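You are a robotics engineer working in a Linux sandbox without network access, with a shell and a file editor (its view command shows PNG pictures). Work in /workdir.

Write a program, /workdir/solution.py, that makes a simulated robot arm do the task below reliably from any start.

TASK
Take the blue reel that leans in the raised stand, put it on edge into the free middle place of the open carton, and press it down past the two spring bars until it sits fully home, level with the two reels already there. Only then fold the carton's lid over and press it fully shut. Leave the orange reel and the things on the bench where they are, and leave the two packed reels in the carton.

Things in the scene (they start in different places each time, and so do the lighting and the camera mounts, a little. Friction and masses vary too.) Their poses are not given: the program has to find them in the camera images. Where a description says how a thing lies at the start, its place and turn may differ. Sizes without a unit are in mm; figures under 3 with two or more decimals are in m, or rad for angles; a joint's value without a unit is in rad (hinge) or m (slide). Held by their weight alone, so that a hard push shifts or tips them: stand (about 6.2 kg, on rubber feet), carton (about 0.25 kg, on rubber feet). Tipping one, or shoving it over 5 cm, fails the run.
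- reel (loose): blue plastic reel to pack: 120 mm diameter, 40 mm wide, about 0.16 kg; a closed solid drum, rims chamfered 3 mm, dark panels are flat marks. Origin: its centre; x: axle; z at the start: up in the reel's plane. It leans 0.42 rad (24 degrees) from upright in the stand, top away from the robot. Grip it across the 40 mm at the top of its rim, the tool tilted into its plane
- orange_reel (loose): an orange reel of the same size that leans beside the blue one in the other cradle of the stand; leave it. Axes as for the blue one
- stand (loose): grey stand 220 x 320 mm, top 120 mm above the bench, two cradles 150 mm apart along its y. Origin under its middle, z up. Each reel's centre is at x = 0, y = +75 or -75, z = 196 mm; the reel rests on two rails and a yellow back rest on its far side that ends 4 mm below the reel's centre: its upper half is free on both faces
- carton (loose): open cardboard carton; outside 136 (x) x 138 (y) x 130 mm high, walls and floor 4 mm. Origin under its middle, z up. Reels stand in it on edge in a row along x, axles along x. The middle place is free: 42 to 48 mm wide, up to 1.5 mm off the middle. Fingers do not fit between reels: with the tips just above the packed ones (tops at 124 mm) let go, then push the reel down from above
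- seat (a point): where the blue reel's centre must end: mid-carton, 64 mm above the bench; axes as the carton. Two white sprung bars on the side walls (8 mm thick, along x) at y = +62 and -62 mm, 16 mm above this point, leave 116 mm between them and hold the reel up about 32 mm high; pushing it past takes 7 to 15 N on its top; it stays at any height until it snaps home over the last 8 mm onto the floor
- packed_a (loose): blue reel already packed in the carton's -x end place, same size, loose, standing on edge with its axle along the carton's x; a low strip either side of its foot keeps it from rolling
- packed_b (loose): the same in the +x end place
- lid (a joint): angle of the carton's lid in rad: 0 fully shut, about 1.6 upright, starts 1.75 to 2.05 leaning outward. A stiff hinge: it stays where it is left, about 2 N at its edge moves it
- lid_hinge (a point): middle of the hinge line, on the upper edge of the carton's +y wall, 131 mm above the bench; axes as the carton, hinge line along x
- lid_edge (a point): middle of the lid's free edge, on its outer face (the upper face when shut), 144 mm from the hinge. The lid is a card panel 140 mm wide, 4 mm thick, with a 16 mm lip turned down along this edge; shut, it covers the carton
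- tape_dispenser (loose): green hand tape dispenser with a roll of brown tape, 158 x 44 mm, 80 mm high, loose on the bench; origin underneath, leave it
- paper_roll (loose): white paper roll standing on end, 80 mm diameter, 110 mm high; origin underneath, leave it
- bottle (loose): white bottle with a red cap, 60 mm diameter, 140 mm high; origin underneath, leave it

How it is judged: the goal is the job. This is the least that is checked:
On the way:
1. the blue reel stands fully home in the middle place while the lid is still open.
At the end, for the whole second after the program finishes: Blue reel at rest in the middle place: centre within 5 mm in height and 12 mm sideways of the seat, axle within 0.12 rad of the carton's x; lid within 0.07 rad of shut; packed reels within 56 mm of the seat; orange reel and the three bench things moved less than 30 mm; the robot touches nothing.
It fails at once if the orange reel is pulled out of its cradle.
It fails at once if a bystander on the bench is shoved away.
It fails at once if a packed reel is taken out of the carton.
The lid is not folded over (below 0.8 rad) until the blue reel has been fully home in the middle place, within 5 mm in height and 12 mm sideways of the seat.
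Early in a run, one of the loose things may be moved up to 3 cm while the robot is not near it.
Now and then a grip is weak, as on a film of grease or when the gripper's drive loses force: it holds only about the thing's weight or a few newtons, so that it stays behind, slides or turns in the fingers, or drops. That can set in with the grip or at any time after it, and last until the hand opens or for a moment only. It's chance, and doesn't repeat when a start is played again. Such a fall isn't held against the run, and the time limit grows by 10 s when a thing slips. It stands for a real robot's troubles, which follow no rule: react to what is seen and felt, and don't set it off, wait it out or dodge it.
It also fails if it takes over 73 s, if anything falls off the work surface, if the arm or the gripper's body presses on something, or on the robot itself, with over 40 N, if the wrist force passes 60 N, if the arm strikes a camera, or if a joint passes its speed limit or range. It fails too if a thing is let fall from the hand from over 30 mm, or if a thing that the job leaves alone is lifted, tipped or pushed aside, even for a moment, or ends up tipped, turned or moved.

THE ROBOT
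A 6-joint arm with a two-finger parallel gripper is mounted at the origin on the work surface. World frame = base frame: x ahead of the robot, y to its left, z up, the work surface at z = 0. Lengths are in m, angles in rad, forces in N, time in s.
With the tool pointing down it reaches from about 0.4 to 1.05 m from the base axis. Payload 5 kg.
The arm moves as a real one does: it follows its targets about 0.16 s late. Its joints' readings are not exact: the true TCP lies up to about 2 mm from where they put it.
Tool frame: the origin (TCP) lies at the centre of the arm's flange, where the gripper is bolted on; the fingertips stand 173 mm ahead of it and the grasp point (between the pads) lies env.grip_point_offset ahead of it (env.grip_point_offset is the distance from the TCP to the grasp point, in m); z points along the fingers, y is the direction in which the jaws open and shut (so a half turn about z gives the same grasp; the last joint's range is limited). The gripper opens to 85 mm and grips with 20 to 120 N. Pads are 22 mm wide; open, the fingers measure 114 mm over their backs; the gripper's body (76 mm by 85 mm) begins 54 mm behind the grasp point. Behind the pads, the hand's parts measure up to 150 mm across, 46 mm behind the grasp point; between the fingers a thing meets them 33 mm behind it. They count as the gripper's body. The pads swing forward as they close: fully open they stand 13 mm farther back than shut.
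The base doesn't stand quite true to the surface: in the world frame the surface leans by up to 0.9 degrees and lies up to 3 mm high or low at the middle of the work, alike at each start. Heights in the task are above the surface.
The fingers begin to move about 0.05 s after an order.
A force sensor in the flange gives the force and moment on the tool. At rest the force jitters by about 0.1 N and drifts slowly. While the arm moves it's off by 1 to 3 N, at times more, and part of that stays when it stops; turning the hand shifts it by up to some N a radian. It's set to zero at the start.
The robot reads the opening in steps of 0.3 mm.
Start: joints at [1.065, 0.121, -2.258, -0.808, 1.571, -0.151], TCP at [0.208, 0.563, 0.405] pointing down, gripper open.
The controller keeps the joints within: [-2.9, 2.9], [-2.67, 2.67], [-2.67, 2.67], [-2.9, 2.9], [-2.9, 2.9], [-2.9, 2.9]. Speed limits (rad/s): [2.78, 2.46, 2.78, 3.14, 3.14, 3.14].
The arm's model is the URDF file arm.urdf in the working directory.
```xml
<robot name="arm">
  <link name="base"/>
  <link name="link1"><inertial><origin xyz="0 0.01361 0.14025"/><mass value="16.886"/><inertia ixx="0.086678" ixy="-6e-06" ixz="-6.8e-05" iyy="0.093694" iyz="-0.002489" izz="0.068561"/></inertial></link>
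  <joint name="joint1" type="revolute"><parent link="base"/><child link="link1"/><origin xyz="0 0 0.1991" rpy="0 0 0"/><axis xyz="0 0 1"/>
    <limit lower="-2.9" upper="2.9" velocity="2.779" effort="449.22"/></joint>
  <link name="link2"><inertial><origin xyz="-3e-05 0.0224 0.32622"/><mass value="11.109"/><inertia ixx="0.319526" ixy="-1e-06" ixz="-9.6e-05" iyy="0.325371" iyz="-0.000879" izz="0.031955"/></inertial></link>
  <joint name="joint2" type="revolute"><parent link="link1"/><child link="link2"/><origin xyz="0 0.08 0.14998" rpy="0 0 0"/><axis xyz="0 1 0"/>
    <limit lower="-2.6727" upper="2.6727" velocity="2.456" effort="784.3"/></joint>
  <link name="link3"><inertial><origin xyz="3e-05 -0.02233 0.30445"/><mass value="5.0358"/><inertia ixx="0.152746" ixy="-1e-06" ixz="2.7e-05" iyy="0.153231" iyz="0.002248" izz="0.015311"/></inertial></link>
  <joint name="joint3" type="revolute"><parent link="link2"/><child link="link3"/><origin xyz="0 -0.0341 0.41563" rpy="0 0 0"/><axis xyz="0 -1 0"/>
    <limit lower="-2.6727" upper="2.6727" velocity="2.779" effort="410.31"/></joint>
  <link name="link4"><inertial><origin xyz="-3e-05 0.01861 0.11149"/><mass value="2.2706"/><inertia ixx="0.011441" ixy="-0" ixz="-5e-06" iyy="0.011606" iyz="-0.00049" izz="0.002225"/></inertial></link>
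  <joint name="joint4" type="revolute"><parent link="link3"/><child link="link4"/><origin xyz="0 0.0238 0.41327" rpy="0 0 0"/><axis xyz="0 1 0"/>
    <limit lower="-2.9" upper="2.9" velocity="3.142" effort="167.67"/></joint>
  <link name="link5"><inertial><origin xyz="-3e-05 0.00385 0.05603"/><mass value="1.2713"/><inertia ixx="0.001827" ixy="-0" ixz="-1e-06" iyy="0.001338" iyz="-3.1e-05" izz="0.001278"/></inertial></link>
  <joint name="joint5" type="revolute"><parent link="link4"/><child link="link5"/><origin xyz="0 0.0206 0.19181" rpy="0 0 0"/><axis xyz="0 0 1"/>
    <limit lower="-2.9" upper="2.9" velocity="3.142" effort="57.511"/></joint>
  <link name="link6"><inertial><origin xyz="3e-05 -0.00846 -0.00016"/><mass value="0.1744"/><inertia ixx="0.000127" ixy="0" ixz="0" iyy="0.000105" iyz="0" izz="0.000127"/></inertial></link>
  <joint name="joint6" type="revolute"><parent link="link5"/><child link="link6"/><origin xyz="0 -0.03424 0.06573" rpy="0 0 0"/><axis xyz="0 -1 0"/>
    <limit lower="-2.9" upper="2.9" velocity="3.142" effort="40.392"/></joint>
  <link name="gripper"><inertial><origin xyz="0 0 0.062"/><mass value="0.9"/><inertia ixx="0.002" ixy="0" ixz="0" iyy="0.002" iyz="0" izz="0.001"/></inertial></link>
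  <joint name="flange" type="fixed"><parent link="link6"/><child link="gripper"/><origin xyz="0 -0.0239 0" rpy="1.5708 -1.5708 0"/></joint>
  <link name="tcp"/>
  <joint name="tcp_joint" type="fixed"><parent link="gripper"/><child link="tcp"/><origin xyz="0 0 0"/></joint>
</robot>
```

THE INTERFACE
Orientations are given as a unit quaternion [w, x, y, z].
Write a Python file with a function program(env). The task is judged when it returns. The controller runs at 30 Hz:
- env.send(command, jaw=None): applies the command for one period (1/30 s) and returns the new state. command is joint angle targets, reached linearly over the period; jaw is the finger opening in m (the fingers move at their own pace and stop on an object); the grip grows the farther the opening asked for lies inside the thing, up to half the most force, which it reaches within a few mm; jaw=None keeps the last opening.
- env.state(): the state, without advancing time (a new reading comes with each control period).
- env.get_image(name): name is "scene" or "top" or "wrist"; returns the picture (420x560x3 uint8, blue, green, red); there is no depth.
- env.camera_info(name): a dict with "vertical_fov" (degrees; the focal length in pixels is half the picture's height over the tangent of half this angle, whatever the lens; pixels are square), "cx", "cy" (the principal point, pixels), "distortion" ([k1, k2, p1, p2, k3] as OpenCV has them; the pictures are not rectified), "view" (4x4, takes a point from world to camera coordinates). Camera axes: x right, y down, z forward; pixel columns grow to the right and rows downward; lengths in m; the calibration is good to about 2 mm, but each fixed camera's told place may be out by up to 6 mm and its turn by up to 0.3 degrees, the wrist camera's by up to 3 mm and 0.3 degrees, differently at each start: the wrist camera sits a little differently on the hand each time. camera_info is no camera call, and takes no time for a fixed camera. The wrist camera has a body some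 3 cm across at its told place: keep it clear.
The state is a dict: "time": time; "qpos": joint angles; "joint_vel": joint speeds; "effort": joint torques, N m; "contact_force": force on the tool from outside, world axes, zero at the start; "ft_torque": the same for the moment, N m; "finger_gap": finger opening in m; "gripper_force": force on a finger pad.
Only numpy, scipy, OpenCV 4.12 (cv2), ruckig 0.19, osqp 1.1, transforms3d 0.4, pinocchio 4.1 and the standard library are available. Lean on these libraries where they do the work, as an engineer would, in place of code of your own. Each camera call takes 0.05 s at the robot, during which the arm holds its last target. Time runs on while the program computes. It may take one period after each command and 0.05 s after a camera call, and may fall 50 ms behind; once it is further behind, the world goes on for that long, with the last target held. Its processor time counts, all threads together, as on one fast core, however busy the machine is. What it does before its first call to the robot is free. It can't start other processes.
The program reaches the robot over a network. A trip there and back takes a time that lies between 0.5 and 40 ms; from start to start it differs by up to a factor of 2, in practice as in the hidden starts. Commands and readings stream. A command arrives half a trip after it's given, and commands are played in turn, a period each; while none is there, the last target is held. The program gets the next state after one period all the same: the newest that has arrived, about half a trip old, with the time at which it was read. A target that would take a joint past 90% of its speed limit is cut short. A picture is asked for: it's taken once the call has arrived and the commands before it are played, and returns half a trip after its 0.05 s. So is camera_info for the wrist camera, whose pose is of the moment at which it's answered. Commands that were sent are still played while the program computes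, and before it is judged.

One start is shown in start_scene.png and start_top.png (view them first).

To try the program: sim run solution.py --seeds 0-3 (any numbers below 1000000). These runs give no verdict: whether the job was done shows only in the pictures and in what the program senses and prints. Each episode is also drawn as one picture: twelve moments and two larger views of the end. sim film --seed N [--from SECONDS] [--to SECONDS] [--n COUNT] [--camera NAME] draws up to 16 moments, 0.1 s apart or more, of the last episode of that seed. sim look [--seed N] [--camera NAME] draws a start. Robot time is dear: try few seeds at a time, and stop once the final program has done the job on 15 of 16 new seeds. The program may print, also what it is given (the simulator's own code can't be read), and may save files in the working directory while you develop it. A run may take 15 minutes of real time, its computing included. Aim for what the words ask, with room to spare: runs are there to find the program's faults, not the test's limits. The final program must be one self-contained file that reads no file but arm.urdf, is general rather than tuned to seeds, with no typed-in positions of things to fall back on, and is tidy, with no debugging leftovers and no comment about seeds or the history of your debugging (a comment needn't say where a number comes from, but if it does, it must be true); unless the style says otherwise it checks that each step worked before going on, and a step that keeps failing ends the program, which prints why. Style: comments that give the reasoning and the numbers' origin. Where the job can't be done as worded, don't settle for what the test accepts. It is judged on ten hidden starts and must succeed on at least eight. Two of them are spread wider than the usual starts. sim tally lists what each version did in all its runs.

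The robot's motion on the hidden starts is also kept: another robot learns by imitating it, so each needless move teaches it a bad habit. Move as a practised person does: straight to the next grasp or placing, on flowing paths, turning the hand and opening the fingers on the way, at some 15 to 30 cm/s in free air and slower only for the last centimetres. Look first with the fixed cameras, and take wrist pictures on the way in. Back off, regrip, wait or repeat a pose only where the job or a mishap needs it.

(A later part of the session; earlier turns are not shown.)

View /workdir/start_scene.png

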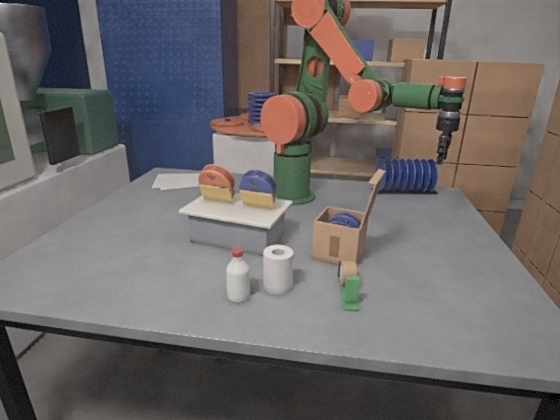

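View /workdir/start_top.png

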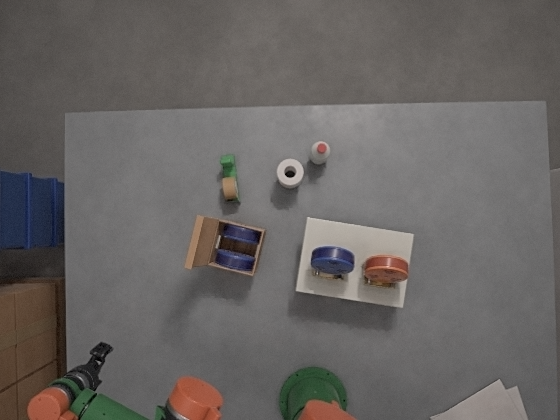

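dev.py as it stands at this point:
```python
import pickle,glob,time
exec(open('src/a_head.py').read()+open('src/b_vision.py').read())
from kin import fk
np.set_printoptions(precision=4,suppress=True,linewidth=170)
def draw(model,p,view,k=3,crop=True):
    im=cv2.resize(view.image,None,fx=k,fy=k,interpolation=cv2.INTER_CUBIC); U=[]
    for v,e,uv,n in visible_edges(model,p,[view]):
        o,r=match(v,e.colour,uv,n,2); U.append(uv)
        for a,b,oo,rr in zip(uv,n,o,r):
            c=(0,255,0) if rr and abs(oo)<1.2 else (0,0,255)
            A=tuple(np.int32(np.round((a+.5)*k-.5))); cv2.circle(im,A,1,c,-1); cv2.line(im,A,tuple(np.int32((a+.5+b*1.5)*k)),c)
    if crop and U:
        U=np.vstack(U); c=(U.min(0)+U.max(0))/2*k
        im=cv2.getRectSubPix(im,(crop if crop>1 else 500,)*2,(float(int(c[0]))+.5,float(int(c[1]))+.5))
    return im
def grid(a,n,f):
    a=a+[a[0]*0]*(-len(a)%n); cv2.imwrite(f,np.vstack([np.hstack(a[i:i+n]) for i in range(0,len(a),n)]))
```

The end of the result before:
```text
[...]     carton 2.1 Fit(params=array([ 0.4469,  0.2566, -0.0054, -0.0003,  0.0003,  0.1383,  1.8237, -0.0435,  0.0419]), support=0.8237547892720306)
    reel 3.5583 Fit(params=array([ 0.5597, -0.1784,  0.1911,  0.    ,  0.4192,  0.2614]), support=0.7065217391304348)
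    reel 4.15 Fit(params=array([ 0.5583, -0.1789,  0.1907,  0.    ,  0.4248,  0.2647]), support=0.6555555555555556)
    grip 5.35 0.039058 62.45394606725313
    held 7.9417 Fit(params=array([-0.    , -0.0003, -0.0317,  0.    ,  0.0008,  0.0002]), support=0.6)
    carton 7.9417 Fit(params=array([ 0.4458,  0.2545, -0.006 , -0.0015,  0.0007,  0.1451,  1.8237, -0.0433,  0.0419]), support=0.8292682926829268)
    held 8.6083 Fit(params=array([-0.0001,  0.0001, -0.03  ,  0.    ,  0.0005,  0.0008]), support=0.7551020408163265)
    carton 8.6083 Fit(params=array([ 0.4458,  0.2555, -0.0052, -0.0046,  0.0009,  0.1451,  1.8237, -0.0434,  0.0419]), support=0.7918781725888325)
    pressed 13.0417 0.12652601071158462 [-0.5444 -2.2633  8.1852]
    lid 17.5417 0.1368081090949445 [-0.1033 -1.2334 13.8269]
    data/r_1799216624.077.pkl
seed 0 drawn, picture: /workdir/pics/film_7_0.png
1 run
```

View /workdir/pics/film_7_0.png

```bash
cd /workdir; cat > show.py <<'E'
from dev import *
import sys
exec(open('src/c_arm.py').read())
f=sys.argv[1] if sys.argv[1]!='-' else sorted(glob.glob('data/r_*'))[-1]
D=pickle.load(open(f,'rb')); B=inv(frame(*D['carton'][:6])); t0,t1,k=map(float,sys.argv[2:5])
H=lambda q:unframe(B@fk(q)@inv(FLANGE_IN_HAND))
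np.set_printoptions(precision=1,floatmode='fixed')
z=None
for q,j,s in D['log'][::int(k)]:
    if t0<=s['time']<=t1:
        if z is None: z=s['contact_force']
        print(f"{s['time']:.2f}",H(q)[:3]*1e3,H(s['qpos'])[:3]*1e3,B[:3,:3]@(s['contact_force']-z),f"{s['finger_gap']*1e3:.1f} {s['gripper_force']:.0f}")
grid([p[1] for p in D['pics'][2:]],4,'m1.png')
E
python show.py - 4.2 18.5 2
```

View /workdir/m1.png

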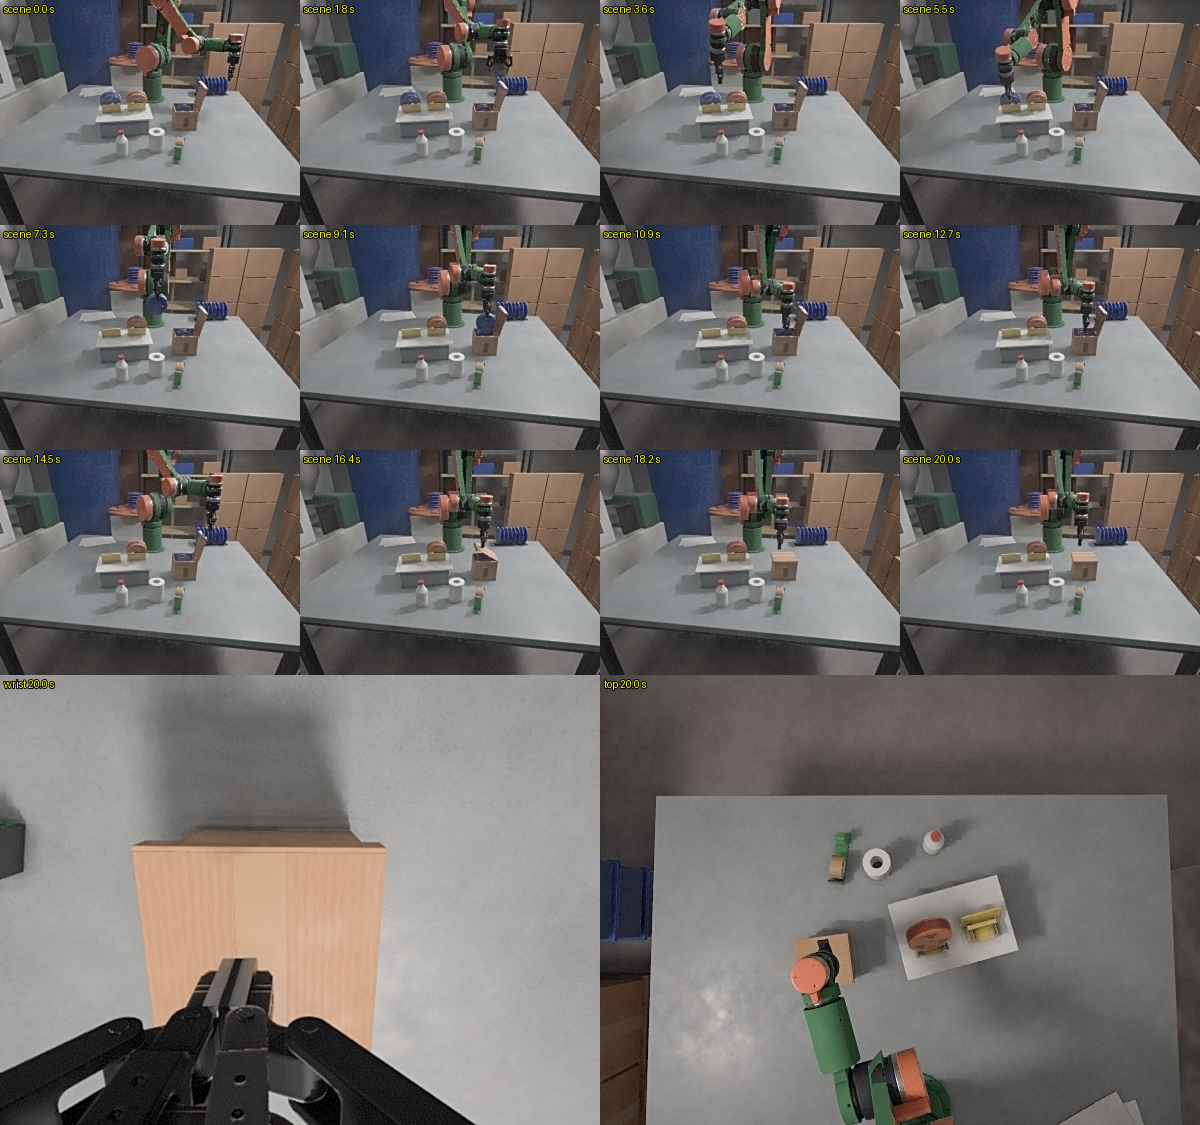

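```text
4.25 [  87.3 -442.7  279.4] [  90.8 -440.0  291.3] [0.0 0.0 0.0] 85.1 0
4.32 [  84.0 -443.0  272.3] [  90.3 -441.1  288.5] [0.1 0.6 0.3] 85.1 0
4.38 [  80.8 -443.4  265.4] [  89.3 -442.4  284.3] [-0.5  0.2  0.7] 85.1 0
4.45 [  77.6 -443.7  258.7] [  86.4 -443.0  277.4] [0.5 0.2 0.3] 85.1 0
4.52 [  74.5 -444.0  252.3] [  82.3 -443.1  268.9] [-0.3  0.1  0.1] 85.1 0
4.58 [  71.7 -444.3  246.3] [  78.2 -443.1  260.6] [ 0.0  0.1 -0.1] 85.1 0
4.65 [  69.1 -444.6  240.5] [  74.9 -443.4  253.5] [-0.0  0.2 -0.3] 85.1 0
4.72 [  66.7 -444.9  235.0] [  72.2 -443.9  247.4] [-0.2  0.2  0.5] 85.1 0
4.78 [  64.6 -445.1  230.3] [  70.0 -444.4  242.0] [-0.6 -0.0 -0.2] 85.1 0
4.85 [  63.1 -445.3  227.0] [  67.7 -444.8  236.9] [-0.1 -0.6 -0.1] 85.1 0
4.92 [  62.4 -445.4  225.4] [  65.4 -445.0  232.2] [0.4 0.4 0.3] 85.1 0
4.98 [  62.2 -445.4  225.0] [  63.5 -445.0  228.3] [-0.1  0.1 -0.3] 85.1 0
5.05 [  62.2 -445.4  225.0] [  62.4 -445.0  226.0] [-0.6  0.1  0.1] 80.4 0
5.12 [  62.2 -445.4  225.0] [  62.2 -445.2  225.2] [-0.5  0.1  0.2] 71.5 0
5.18 [  62.2 -445.4  225.0] [  62.5 -445.4  225.4] [-0.3 -0.0  0.3] 62.2 0
5.25 [  62.2 -445.4  225.0] [  62.7 -445.5  225.6] [-0.8 -0.6  0.5] 52.3 0
5.32 [  62.2 -445.4  225.0] [  62.8 -445.6  225.6] [-0.6 -0.1  0.6] 42.0 0
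5.38 [  62.2 -445.4  225.0] [  62.8 -446.2  226.0] [-9.8  8.3 24.9] 39.1 61
5.45 [  62.5 -445.4  225.7] [  62.8 -446.2  226.0] [-10.3   8.3  23.5] 39.1 61
5.52 [  63.5 -445.2  228.3] [  62.8 -446.2  226.0] [-9.8  7.6 23.7] 39.1 61
5.58 [  65.7 -445.0  233.7] [  62.5 -446.0  226.1] [-0.9  3.8 14.2] 39.1 60
5.65 [  68.8 -444.7  241.4] [  62.2 -445.5  226.9] [-1.1  0.4 -1.3] 39.1 60
5.72 [  72.5 -444.3  250.5] [  62.8 -444.9  230.0] [-0.4 -0.2 -2.6] 39.1 60
5.78 [  76.2 -443.9  259.7] [  65.8 -444.6  236.7] [-0.6 -0.4 -2.1] 39.1 60
5.85 [  80.0 -443.4  269.0] [  70.3 -444.7  246.3] [-0.1  0.1 -1.9] 39.1 60
5.92 [  83.7 -443.0  278.3] [  74.9 -444.7  256.6] [ 0.2 -0.7 -1.0] 39.1 60
5.98 [  86.9 -441.6  287.8] [  78.9 -444.4  266.6] [-0.1  0.7 -0.7] 39.1 60
6.05 [  88.8 -437.5  297.9] [  82.6 -443.8  275.9] [-0.4 -0.1 -1.2] 39.1 60
6.12 [  88.8 -429.6  308.8] [  85.8 -442.2  285.0] [-0.1 -0.2 -1.7] 39.1 60
6.18 [  87.1 -418.3  320.6] [  88.1 -438.5  294.2] [ 0.1 -0.9 -1.1] 39.1 60
6.25 [  84.4 -405.2  332.7] [  88.8 -431.8  303.9] [-0.3 -0.7 -1.6] 39.1 60
6.32 [  81.6 -391.7  344.6] [  87.9 -422.1  314.7] [-0.7 -1.0 -1.5] 39.1 60
6.38 [  78.7 -377.6  354.9] [  86.3 -410.5  327.5] [-0.3 -0.7 -1.4] 39.1 60
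6.45 [  75.5 -362.3  362.0] [  84.1 -397.5  340.7] [-0.3  0.2 -1.2] 39.1 60
6.52 [  72.0 -345.8  365.6] [  81.7 -383.6  352.7] [-1.1 -0.9 -1.2] 39.1 60
6.58 [  68.4 -328.3  366.8] [  79.1 -368.8  361.9] [-0.6 -0.5 -0.2] 39.1 60
6.65 [  64.7 -310.5  367.1] [  75.8 -352.6  367.4] [ 0.5 -0.7 -0.7] 39.1 60
6.72 [  61.0 -292.7  367.3] [  72.0 -335.5  369.5] [-0.2 -0.8 -0.2] 39.1 60
6.78 [  57.3 -274.9  367.5] [  67.9 -317.8  369.8] [-1.0 -0.5 -1.0] 39.1 60
6.85 [  53.6 -257.1  367.2] [  63.7 -299.9  369.6] [ 0.7 -0.3 -0.4] 39.1 60
6.92 [  50.0 -239.5  365.5] [  59.9 -282.0  369.5] [-1.4  0.1 -0.6] 39.1 60
6.98 [  46.3 -221.9  361.8] [  56.4 -264.3  369.4] [-0.4  0.1 -0.8] 39.1 60
7.05 [  42.7 -204.4  356.2] [  53.1 -246.7  368.5] [-0.5 -0.7  0.1] 39.1 60
7.12 [  39.1 -187.0  349.7] [  49.8 -229.1  366.0] [-0.3  0.5  0.1] 39.1 60
7.18 [  35.4 -169.7  343.0] [  46.3 -211.6  361.5] [-0.6  0.6 -0.1] 39.1 60
7.25 [  31.8 -152.3  336.3] [  42.6 -194.1  355.5] [-0.8 -0.2 -1.8] 39.1 60
7.32 [  28.2 -134.9  329.7] [  38.7 -176.6  348.6] [-0.1  0.0 -0.8] 39.1 60
7.38 [  24.6 -117.5  323.0] [  35.0 -159.2  341.7] [-0.1 -0.4 -0.8] 39.1 60
7.45 [  21.0 -100.1  316.3] [  31.4 -141.8  334.9] [-0.3  0.3 -1.1] 39.1 60
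7.52 [ 17.4 -82.8 309.6] [  27.9 -124.4  328.3] [-0.2 -0.1 -1.0] 39.1 60
7.58 [ 13.8 -65.4 302.9] [  24.4 -106.9  321.7] [ 0.5 -0.3 -1.5] 39.1 60
7.65 [ 10.2 -48.0 296.2] [ 20.9 -89.5 315.4] [-1.1 -0.7 -0.9] 39.1 60
7.72 [  6.6 -31.0 289.6] [ 17.5 -72.1 309.2] [-0.2  0.3 -1.1] 39.1 60
7.78 [  3.6 -16.5 283.5] [ 14.0 -54.7 302.9] [-0.1  0.8 -1.4] 39.1 60
7.85 [  1.5  -6.5 278.2] [ 10.4 -38.0 296.2] [-0.0  0.3 -0.5] 39.1 60
7.97 [  0.5  -1.6 274.0] [  4.0 -13.4 283.5] [-1.5  1.0 -1.2] 39.1 60
8.04 [  0.2  -0.3 270.0] [  1.7  -6.5 278.1] [-0.9  1.3 -1.7] 39.1 60
8.11 [ -0.0  -0.4 265.6] [  1.2  -2.8 275.2] [-0.4  0.5 -0.9] 39.1 60
8.18 [ -0.4  -0.8 260.6] [  1.8  -1.2 273.1] [-0.6  0.6 -0.3] 39.1 60
8.24 [ -0.7  -1.2 255.5] [  2.0  -0.9 269.8] [-0.8 -0.2  0.4] 39.1 60
8.31 [ -0.9  -1.4 251.1] [  1.4  -1.1 264.9] [-1.1 -0.1  0.1] 39.1 60
8.38 [ -1.0  -1.5 247.5] [  0.4  -1.4 258.9] [-0.9 -0.4 -1.2] 39.1 60
8.44 [ -1.0  -1.5 244.1] [ -0.6  -1.6 253.1] [-1.3  0.1 -0.8] 39.1 60
8.51 [ -1.0  -1.4 240.8] [ -1.1  -1.7 248.2] [-0.3  0.9 -1.2] 39.1 60
8.64 [ -1.0  -1.4 237.4] [ -0.9  -1.7 241.6] [-1.0 -0.3 -0.8] 39.1 60
8.71 [ -0.9  -1.4 234.1] [ -1.0  -1.7 239.3] [-0.7 -0.3 -0.7] 39.1 60
8.78 [ -0.9  -1.2 230.8] [ -0.6  -1.6 237.9] [ 0.3 -0.2 -0.8] 39.1 60
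8.84 [ -0.8  -0.9 227.6] [ -0.1  -1.6 236.3] [-0.6  0.2 -0.2] 39.1 60
8.91 [ -0.8  -0.6 224.4] [  0.0  -1.5 233.5] [-0.7 -0.4 -0.2] 39.1 60
8.97 [ -0.7  -0.3 221.1] [ -0.2  -1.4 229.7] [-0.7 -1.1 -0.2] 39.1 60
9.04 [ -0.7  -0.2 217.8] [ -0.5  -1.0 225.7] [-1.1 -0.2 -0.5] 39.1 60
9.11 [ -0.7  -0.1 214.5] [ -0.7  -0.7 221.8] [-1.2 -0.3 -0.9] 39.1 60
9.18 [ -0.7  -0.1 211.2] [ -0.7  -0.4 218.3] [-0.6  0.1 -0.3] 39.1 60
9.24 [ -0.7  -0.1 207.8] [ -0.7  -0.2 215.1] [-0.8  0.2 -0.5] 39.1 60
9.31 [ -0.7  -0.1 203.9] [ -0.6  -0.1 211.9] [-0.7 -0.5 -0.5] 39.1 60
9.38 [ -0.7  -0.1 199.2] [ -0.5  -0.1 208.8] [-0.1  0.2 -0.5] 39.1 60
9.44 [ -0.7  -0.1 193.6] [ -0.3  -0.1 205.4] [-1.2  0.4  0.2] 39.1 60
9.51 [ -0.7  -0.1 187.3] [ -0.1  -0.0 201.3] [-0.4  0.1 -0.9] 39.1 60
9.57 [ -0.7  -0.1 180.7] [  0.0   0.0 196.2] [-0.7  0.1 -0.4] 39.1 60
9.64 [ -0.7  -0.1 174.2] [ -0.0   0.1 190.1] [ 0.1 -1.0 -0.2] 39.1 60
9.71 [ -0.7  -0.1 167.6] [ -0.2   0.0 183.4] [-0.8 -0.1 -1.1] 39.1 60
9.78 [ -0.7  -0.1 161.0] [ -0.5   0.0 176.5] [-0.8 -0.2 -0.5] 39.1 60
9.84 [ -0.7  -0.1 154.6] [ -0.6   0.0 169.6] [-0.3  0.0  0.0] 39.1 60
9.91 [ -0.7  -0.1 148.5] [ -0.7   0.0 162.9] [-0.9  0.1 -0.4] 39.1 60
9.97 [ -0.7  -0.1 143.3] [ -0.8   0.0 156.4] [-1.5  0.0 -0.6] 39.1 60
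10.04 [ -0.7  -0.1 139.1] [ -1.0   0.0 150.0] [-0.9  0.8 -0.8] 39.1 60
10.11 [ -0.7  -0.1 135.5] [ -1.3  -0.0 144.2] [-0.7  0.4 -0.3] 39.1 60
10.18 [ -0.7  -0.1 132.4] [ -1.6  -0.0 139.2] [-0.2  0.0 -1.1] 39.1 60
10.24 [ -0.7  -0.1 130.0] [ -1.6  -0.0 135.4] [-0.8  0.2 -0.6] 39.1 60
10.31 [ -0.7  -0.1 128.6] [ -1.3   0.0 132.7] [-0.6 -0.6 -1.0] 39.1 60
10.38 [ -0.7  -0.1 128.1] [ -1.0   0.1 130.8] [-0.5 -0.0 -0.5] 39.1 60
10.44 [ -0.7  -0.1 128.0] [ -0.9   0.1 129.4] [-0.6  0.6 -0.6] 39.1 60
10.51 [ -0.7  -0.1 128.0] [ -0.9   0.2 128.6] [-0.5  0.5 -0.7] 39.1 60
10.57 [ -0.7  -0.1 128.0] [ -0.7   0.2 128.6] [-1.0  0.3 -0.7] 39.1 60
10.64 [ -0.7  -0.1 128.0] [ -0.5   0.2 128.9] [-0.7 -0.1 -0.7] 39.1 60
10.71 [ -0.7  -0.1 128.0] [ -0.3   0.2 129.0] [-0.6  0.2  0.8] 43.7 0
10.78 [ -0.7  -0.1 128.0] [ -0.2   0.1 129.1] [-0.5  0.4  0.9] 51.6 0
10.84 [ -0.7  -0.1 128.8] [ -0.2   0.0 129.1] [-0.5  0.3  0.8] 52.0 0
10.91 [ -0.7  -0.1 131.6] [ -0.2   0.0 129.1] [-0.0  0.3  1.1] 52.0 0
10.97 [ -0.7  -0.1 137.4] [ -0.8  -0.1 128.7] [-0.3 -0.2  0.5] 52.0 0
11.04 [ -0.7  -0.1 145.7] [ -2.1  -0.4 129.2] [-0.5  0.0 -0.1] 52.0 0
11.11 [ -0.7  -0.0 154.7] [ -3.3  -0.7 132.4] [-1.1 -0.3 -1.0] 52.0 0
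11.18 [ -0.8  -0.0 161.9] [ -4.0  -0.8 138.9] [-1.6  0.1 -0.9] 52.0 0
11.24 [ -0.8  -0.0 166.1] [ -3.5  -0.8 148.1] [-1.0  0.2 -0.4] 52.0 0
11.31 [ -0.8  -0.0 167.7] [ -2.0  -0.5 158.0] [-0.8 -0.2  0.6] 52.0 0
11.38 [ -0.8  -0.0 168.0] [ -0.4  -0.2 166.1] [-0.8 -0.5  1.2] 52.0 0
11.44 [ -0.8  -0.0 168.0] [  0.6  -0.0 170.4] [-0.5 -0.3  0.6] 47.3 0
11.51 [ -0.8  -0.0 168.0] [  0.4  -0.1 170.5] [-0.4  0.1  0.0] 37.4 0
11.57 [ -0.8  -0.0 168.0] [ -0.6  -0.3 168.4] [-0.3  0.1  0.6] 27.5 0
11.64 [ -0.8  -0.0 168.0] [ -1.6  -0.5 166.0] [-1.1 -0.1  1.1] 17.5 0
11.71 [ -0.8  -0.0 168.0] [ -2.2  -0.6 164.7] [-0.5  0.0  0.6] 7.6 0
11.78 [ -0.8  -0.0 167.7] [ -2.2  -0.6 164.6] [-0.0 -0.0  0.7] 0.3 0
11.84 [ -0.8  -0.0 166.8] [ -1.8  -0.5 165.2] [-0.5 -0.4  0.5] 0.0 0
11.91 [ -0.8  -0.0 164.8] [ -1.5  -0.4 165.7] [-0.2 -0.2  0.8] 0.0 0
11.97 [ -0.8  -0.0 162.0] [ -0.7  -0.2 166.5] [-0.3 -0.6  0.2] 0.0 0
12.04 [ -0.8  -0.0 158.7] [  0.4   0.1 166.7] [-0.6 -0.2  0.7] 0.0 0
12.11 [ -0.8  -0.0 155.3] [  1.2   0.4 165.2] [-0.2 -0.1  1.3] 0.0 0
12.18 [ -0.8  -0.0 151.9] [  1.3   0.4 161.9] [-0.5 -0.2  0.4] 0.0 0
12.24 [ -0.8  -0.0 148.5] [  0.5   0.3 157.2] [-0.5  0.5  0.8] 0.0 0
12.31 [ -0.8  -0.0 145.1] [ -0.3   0.1 152.6] [-0.8  0.5 13.7] -0.0 6
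12.38 [ -0.8  -0.0 141.7] [ -0.3   0.1 149.0] [-1.2  0.3 15.7] -0.0 8
12.44 [ -0.8  -0.0 138.3] [ -0.0   0.2 145.9] [-1.2  0.6 17.7] -0.0 8
12.51 [ -0.8  -0.0 135.0] [  0.2   0.3 142.8] [-1.7  6.2 10.2] 0.0 6
12.57 [ -0.8  -0.0 132.0] [  0.1   0.4 139.5] [-0.1  7.7 11.5] 0.0 5
12.64 [ -0.8  -0.0 129.7] [ -0.3   0.3 135.8] [-0.9 -2.1  4.3] 0.0 1
12.71 [ -0.8  -0.0 128.2] [ -1.0   0.0 132.0] [-0.4 -1.7  2.7] 0.0 1
12.78 [ -0.8  -0.0 127.3] [ -1.6  -0.1 129.0] [-0.5  0.6  0.2] 0.0 0
12.84 [ -0.8  -0.0 126.5] [ -1.8  -0.1 127.0] [-0.4  0.1  0.7] 0.0 0
12.91 [ -0.8  -0.0 125.7] [ -1.4  -0.0 126.5] [-1.2 -0.4  9.1] 0.0 4
12.97 [ -0.8  -0.0 124.9] [ -0.9   0.1 126.6] [-1.3 -1.5  6.9] 0.0 3
13.04 [ -0.8  -0.0 124.1] [ -0.5   0.1 126.5] [-1.8 -2.3  9.6] 0.0 4
13.11 [ -0.5   0.1 126.8] [ -0.2   0.2 126.3] [-2.4 -2.5 16.4] 0.0 8
13.18 [ -0.5   0.1 128.6] [ -0.1   0.2 126.2] [-2.6 -2.4 18.9] 0.0 9
13.24 [ -0.6   0.1 133.3] [ -0.4   0.2 126.4] [-1.6 -1.5 11.2] 0.0 5
13.31 [ -0.6   0.6 141.7] [ -1.4  -0.0 126.9] [-0.6 -0.5  0.2] 0.0 0
13.38 [ -0.7   2.5 153.7] [ -2.8  -0.3 129.1] [-0.4  0.3 -0.5] 0.0 0
13.44 [ -0.7   6.4 168.4] [ -4.5  -0.2 134.3] [-1.4  0.8 -0.6] 0.0 0
13.51 [ -0.6  12.2 184.9] [ -5.3   1.2 143.7] [-0.8  0.2 -0.7] 0.0 0
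13.57 [ -0.5  18.9 202.3] [ -4.9   4.4 157.4] [-0.5 -1.0 -1.0] 0.0 0
13.64 [ -0.4  25.7 219.8] [ -3.6   9.5 174.5] [-1.3 -0.5 -0.9] 0.0 0
13.71 [ -0.3  32.6 237.4] [ -2.2  15.8 193.4] [-0.9 -0.3 -0.0] 0.0 0
13.78 [ -0.2  39.5 254.9] [ -1.1  22.7 212.6] [-0.9 -0.1  1.6] 0.0 0
13.84 [ -0.1  46.8 271.2] [ -0.4  29.7 231.2] [-1.2 -0.4  0.9] 0.0 0
13.91 [ -0.1  55.5 284.1] [ -0.1  36.7 249.0] [-1.1 -0.9  0.9] 0.0 0
13.97 [ -0.0  66.2 292.1] [  0.3  44.3 265.9] [-1.8 -0.1  2.7] 0.0 0
14.04 [ -0.0  78.5 295.9] [  0.9  53.0 280.8] [-0.8  0.3  1.4] 0.0 0
14.11 [ -0.0  91.7 297.4] [  1.5  63.1 291.9] [-0.6 -0.2  2.3] 0.0 0
14.18 [ -0.0 105.1 298.5] [  1.5  74.6 298.2] [-0.8  0.1  1.9] 0.0 0
14.24 [ -0.0 118.1 299.3] [  1.1  87.0 300.6] [-0.7 -0.4  1.1] 0.0 0
14.31 [ -0.0 129.4 298.6] [  0.4  99.7 300.5] [-0.7  0.3  1.0] 0.0 0
14.38 [ -0.0 137.1 295.1] [ -0.1 112.3 299.7] [-0.7 -0.5  1.4] 0.0 0
14.44 [  0.0 140.8 288.3] [ -0.2 123.6 298.1] [-0.4  0.6 -0.1] 0.0 0
14.51 [ -0.0 141.8 279.4] [  0.3 132.5 295.3] [-0.6  1.0  2.2] 0.0 0
14.57 [ -0.0 141.3 270.4] [  0.8 138.0 290.0] [-0.6  0.4  1.4] 0.0 0
14.64 [ -0.0 139.2 263.4] [  1.2 140.4 282.6] [-0.6  0.1  0.4] 0.0 0
14.71 [ -0.0 135.0 259.4] [  0.8 140.5 273.7] [-0.8  0.5  0.8] 0.0 0
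14.78 [ -0.0 128.9 257.9] [ -0.2 138.8 265.0] [-0.1  0.6  0.7] 0.0 0
14.84 [ -0.0 121.7 257.9] [ -1.1 135.0 258.5] [-1.1  0.7 -0.5] 0.0 0
14.91 [ -0.0 114.3 258.3] [ -1.4 129.4 255.4] [-1.2  0.2 -0.7] 0.0 0
14.97 [ -0.0 106.8 258.8] [ -1.0 122.8 255.5] [-0.9  0.9 -0.2] 0.0 0
15.04 [ -0.0  99.0 259.1] [ -0.1 115.8 257.7] [-1.5  0.2  0.3] 0.0 0
15.11 [ -0.0  90.8 259.0] [  0.6 108.6 260.3] [-1.6  2.4  0.7] 0.0 1
15.18 [ -0.0  82.5 258.4] [  1.0 101.1 262.0] [-1.6  2.3  1.3] 0.0 1
15.24 [ -0.0  74.2 257.3] [  1.0  93.2 262.1] [-0.8  2.5  0.6] 0.0 1
15.31 [ -0.0  66.2 255.7] [  0.8  85.0 261.0] [-1.0  1.9  2.1] 0.0 1
15.38 [ -0.0  58.5 253.6] [  0.6  76.8 259.1] [-0.5  1.4  2.5] 0.0 1
15.44 [ -0.0  51.0 251.1] [  0.5  68.8 256.9] [-0.7  1.9  2.9] 0.0 1
15.51 [ -0.0  43.8 248.1] [  0.3  61.0 254.4] [-0.7  1.5  2.7] 0.0 1
15.57 [ -0.0  36.8 244.7] [  0.3  53.4 251.8] [-0.7  0.8  3.5] 0.0 1
15.64 [ -0.0  30.1 240.9] [  0.2  46.2 248.9] [0.4 1.2 2.6] 0.0 1
15.71 [ -0.0  23.7 236.7] [  0.3  39.2 245.8] [0.1 1.7 4.1] 0.0 1
15.78 [ -0.0  17.5 232.2] [  0.3  32.5 242.5] [-1.0  1.7  2.7] 0.0 1
15.84 [ -0.0  11.7 227.5] [  0.4  26.0 238.7] [-1.2  1.3  3.3] 0.0 1
15.91 [ -0.0   6.0 222.6] [  0.4  19.7 234.3] [-0.7  1.8  3.0] 0.0 1
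15.97 [ -0.0   0.4 217.5] [  0.3  13.7 229.3] [-0.6  1.4  3.2] 0.0 1
16.04 [ -0.0  -4.9 212.3] [  0.2   7.9 224.1] [-0.3 -0.5  3.6] 0.0 1
16.11 [ -0.0  -9.8 206.7] [  0.1   2.3 218.7] [-1.0  0.1  3.5] 0.0 1
16.18 [ -0.0 -14.5 200.9] [  0.1  -3.0 213.4] [-0.9  0.1  3.4] 0.0 1
16.24 [ -0.0 -18.7 194.8] [  0.1  -8.1 208.0] [-1.4 -0.4  3.7] 0.0 1
16.31 [ -0.0 -22.5 188.4] [  0.1 -12.8 202.4] [-2.2 -0.8  3.3] 0.0 1
16.38 [ -0.0 -26.0 181.8] [  0.1 -17.2 196.4] [-2.4 -0.6  2.8] 0.0 1
16.44 [ -0.0 -29.0 175.0] [  0.1 -21.2 190.2] [-2.4 -0.8  2.9] 0.0 1
16.51 [ -0.0 -31.5 168.0] [  0.1 -24.7 183.7] [-1.4  0.1  3.0] 0.0 1
16.57 [ -0.0 -33.7 160.8] [  0.0 -27.9 176.9] [-2.2 -0.6  2.8] 0.0 1
16.64 [ -0.0 -35.3 154.1] [ -0.0 -30.7 169.9] [-2.2  0.0  3.0] 0.0 1
16.71 [ -0.0 -36.4 148.6] [ -0.1 -32.9 162.8] [-1.3  0.1  2.8] 0.0 1
16.77 [ -0.0 -37.1 145.0] [ -0.4 -34.8 155.7] [0.5 0.1 2.2] -0.0 1
16.84 [ -0.0 -37.3 143.2] [ -0.9 -36.2 149.2] [1.9 0.9 2.2] -0.0 1
16.91 [ -0.0 -37.4 142.2] [ -1.5 -37.1 144.0] [1.4 0.2 1.7] -0.0 1
16.98 [ -0.0 -37.4 141.4] [ -1.7 -37.5 141.2] [0.0 0.9 1.5] 0.0 1
17.04 [ -0.0 -37.5 140.6] [ -1.2 -37.5 140.6] [-2.0 -0.4  1.8] 0.0 0
17.11 [ -0.0 -37.5 139.8] [ -0.3 -37.4 141.5] [-0.7  0.3  1.4] 0.0 0
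17.18 [ -0.0 -37.6 139.0] [  0.6 -37.3 142.4] [-0.7  0.2  0.8] 0.0 0
17.24 [ -0.0 -37.6 138.2] [  1.0 -37.2 142.5] [-0.6  0.1  0.8] 0.0 0
17.31 [ -0.0 -37.6 137.4] [  1.0 -37.3 141.6] [-1.2  0.1  0.5] 0.0 0
17.38 [ -0.0 -37.7 136.6] [  0.7 -37.4 140.0] [ 0.8 -0.3  1.9] -0.0 1
17.44 [ -0.0 -37.7 135.8] [  0.5 -37.6 138.5] [ 0.7 -0.4  1.8] -0.0 1
17.51 [ -0.0 -37.8 135.0] [  0.3 -37.7 137.1] [ 0.7 -1.0  8.1] -0.0 4
17.57 [  0.4 -37.7 136.9] [  0.7 -37.7 136.7] [-7.8 -2.1 26.6] 0.0 13
17.64 [  0.4 -37.7 137.6] [  0.9 -37.7 136.4] [-11.2  -3.3  36.8] 0.0 18
17.71 [  0.4 -37.7 140.4] [  0.8 -37.7 136.5] [-10.0  -2.5  29.4] 0.0 15
17.77 [  0.4 -37.7 146.2] [  0.3 -37.7 136.9] [ 1.3  1.6 15.9] -0.0 8
17.84 [  0.4 -37.7 154.6] [ -1.1 -37.9 137.7] [-0.4  0.7  0.1] -0.0 0
17.91 [  0.4 -37.7 164.3] [ -2.9 -38.2 140.3] [-0.6  0.3 -1.0] 0.0 0
17.98 [  0.4 -37.7 174.3] [ -3.9 -38.3 146.2] [-1.2  0.4  0.2] 0.0 0
18.04 [  0.4 -37.7 184.3] [ -3.7 -38.3 155.3] [-0.3  0.2  0.0] 0.0 0
18.11 [  0.4 -37.7 193.5] [ -2.6 -38.2 166.4] [-0.8  0.2 -0.2] 0.0 0
18.18 [  0.4 -37.7 200.7] [ -1.5 -38.1 178.0] [-0.6 -0.1 -0.4] 0.0 0
18.24 [  0.4 -37.7 204.9] [ -0.6 -38.1 188.8] [-1.7 -0.5  0.0] 0.0 0
18.31 [  0.4 -37.7 206.6] [  0.3 -38.0 197.9] [-0.7 -0.6  1.2] 0.0 0
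18.38 [  0.4 -37.7 206.8] [  0.9 -37.9 204.3] [-0.6  0.5  1.9] 0.0 0
18.44 [  0.4 -37.7 206.8] [  1.0 -37.9 207.3] [-0.6  0.1  1.4] 0.0 0
```

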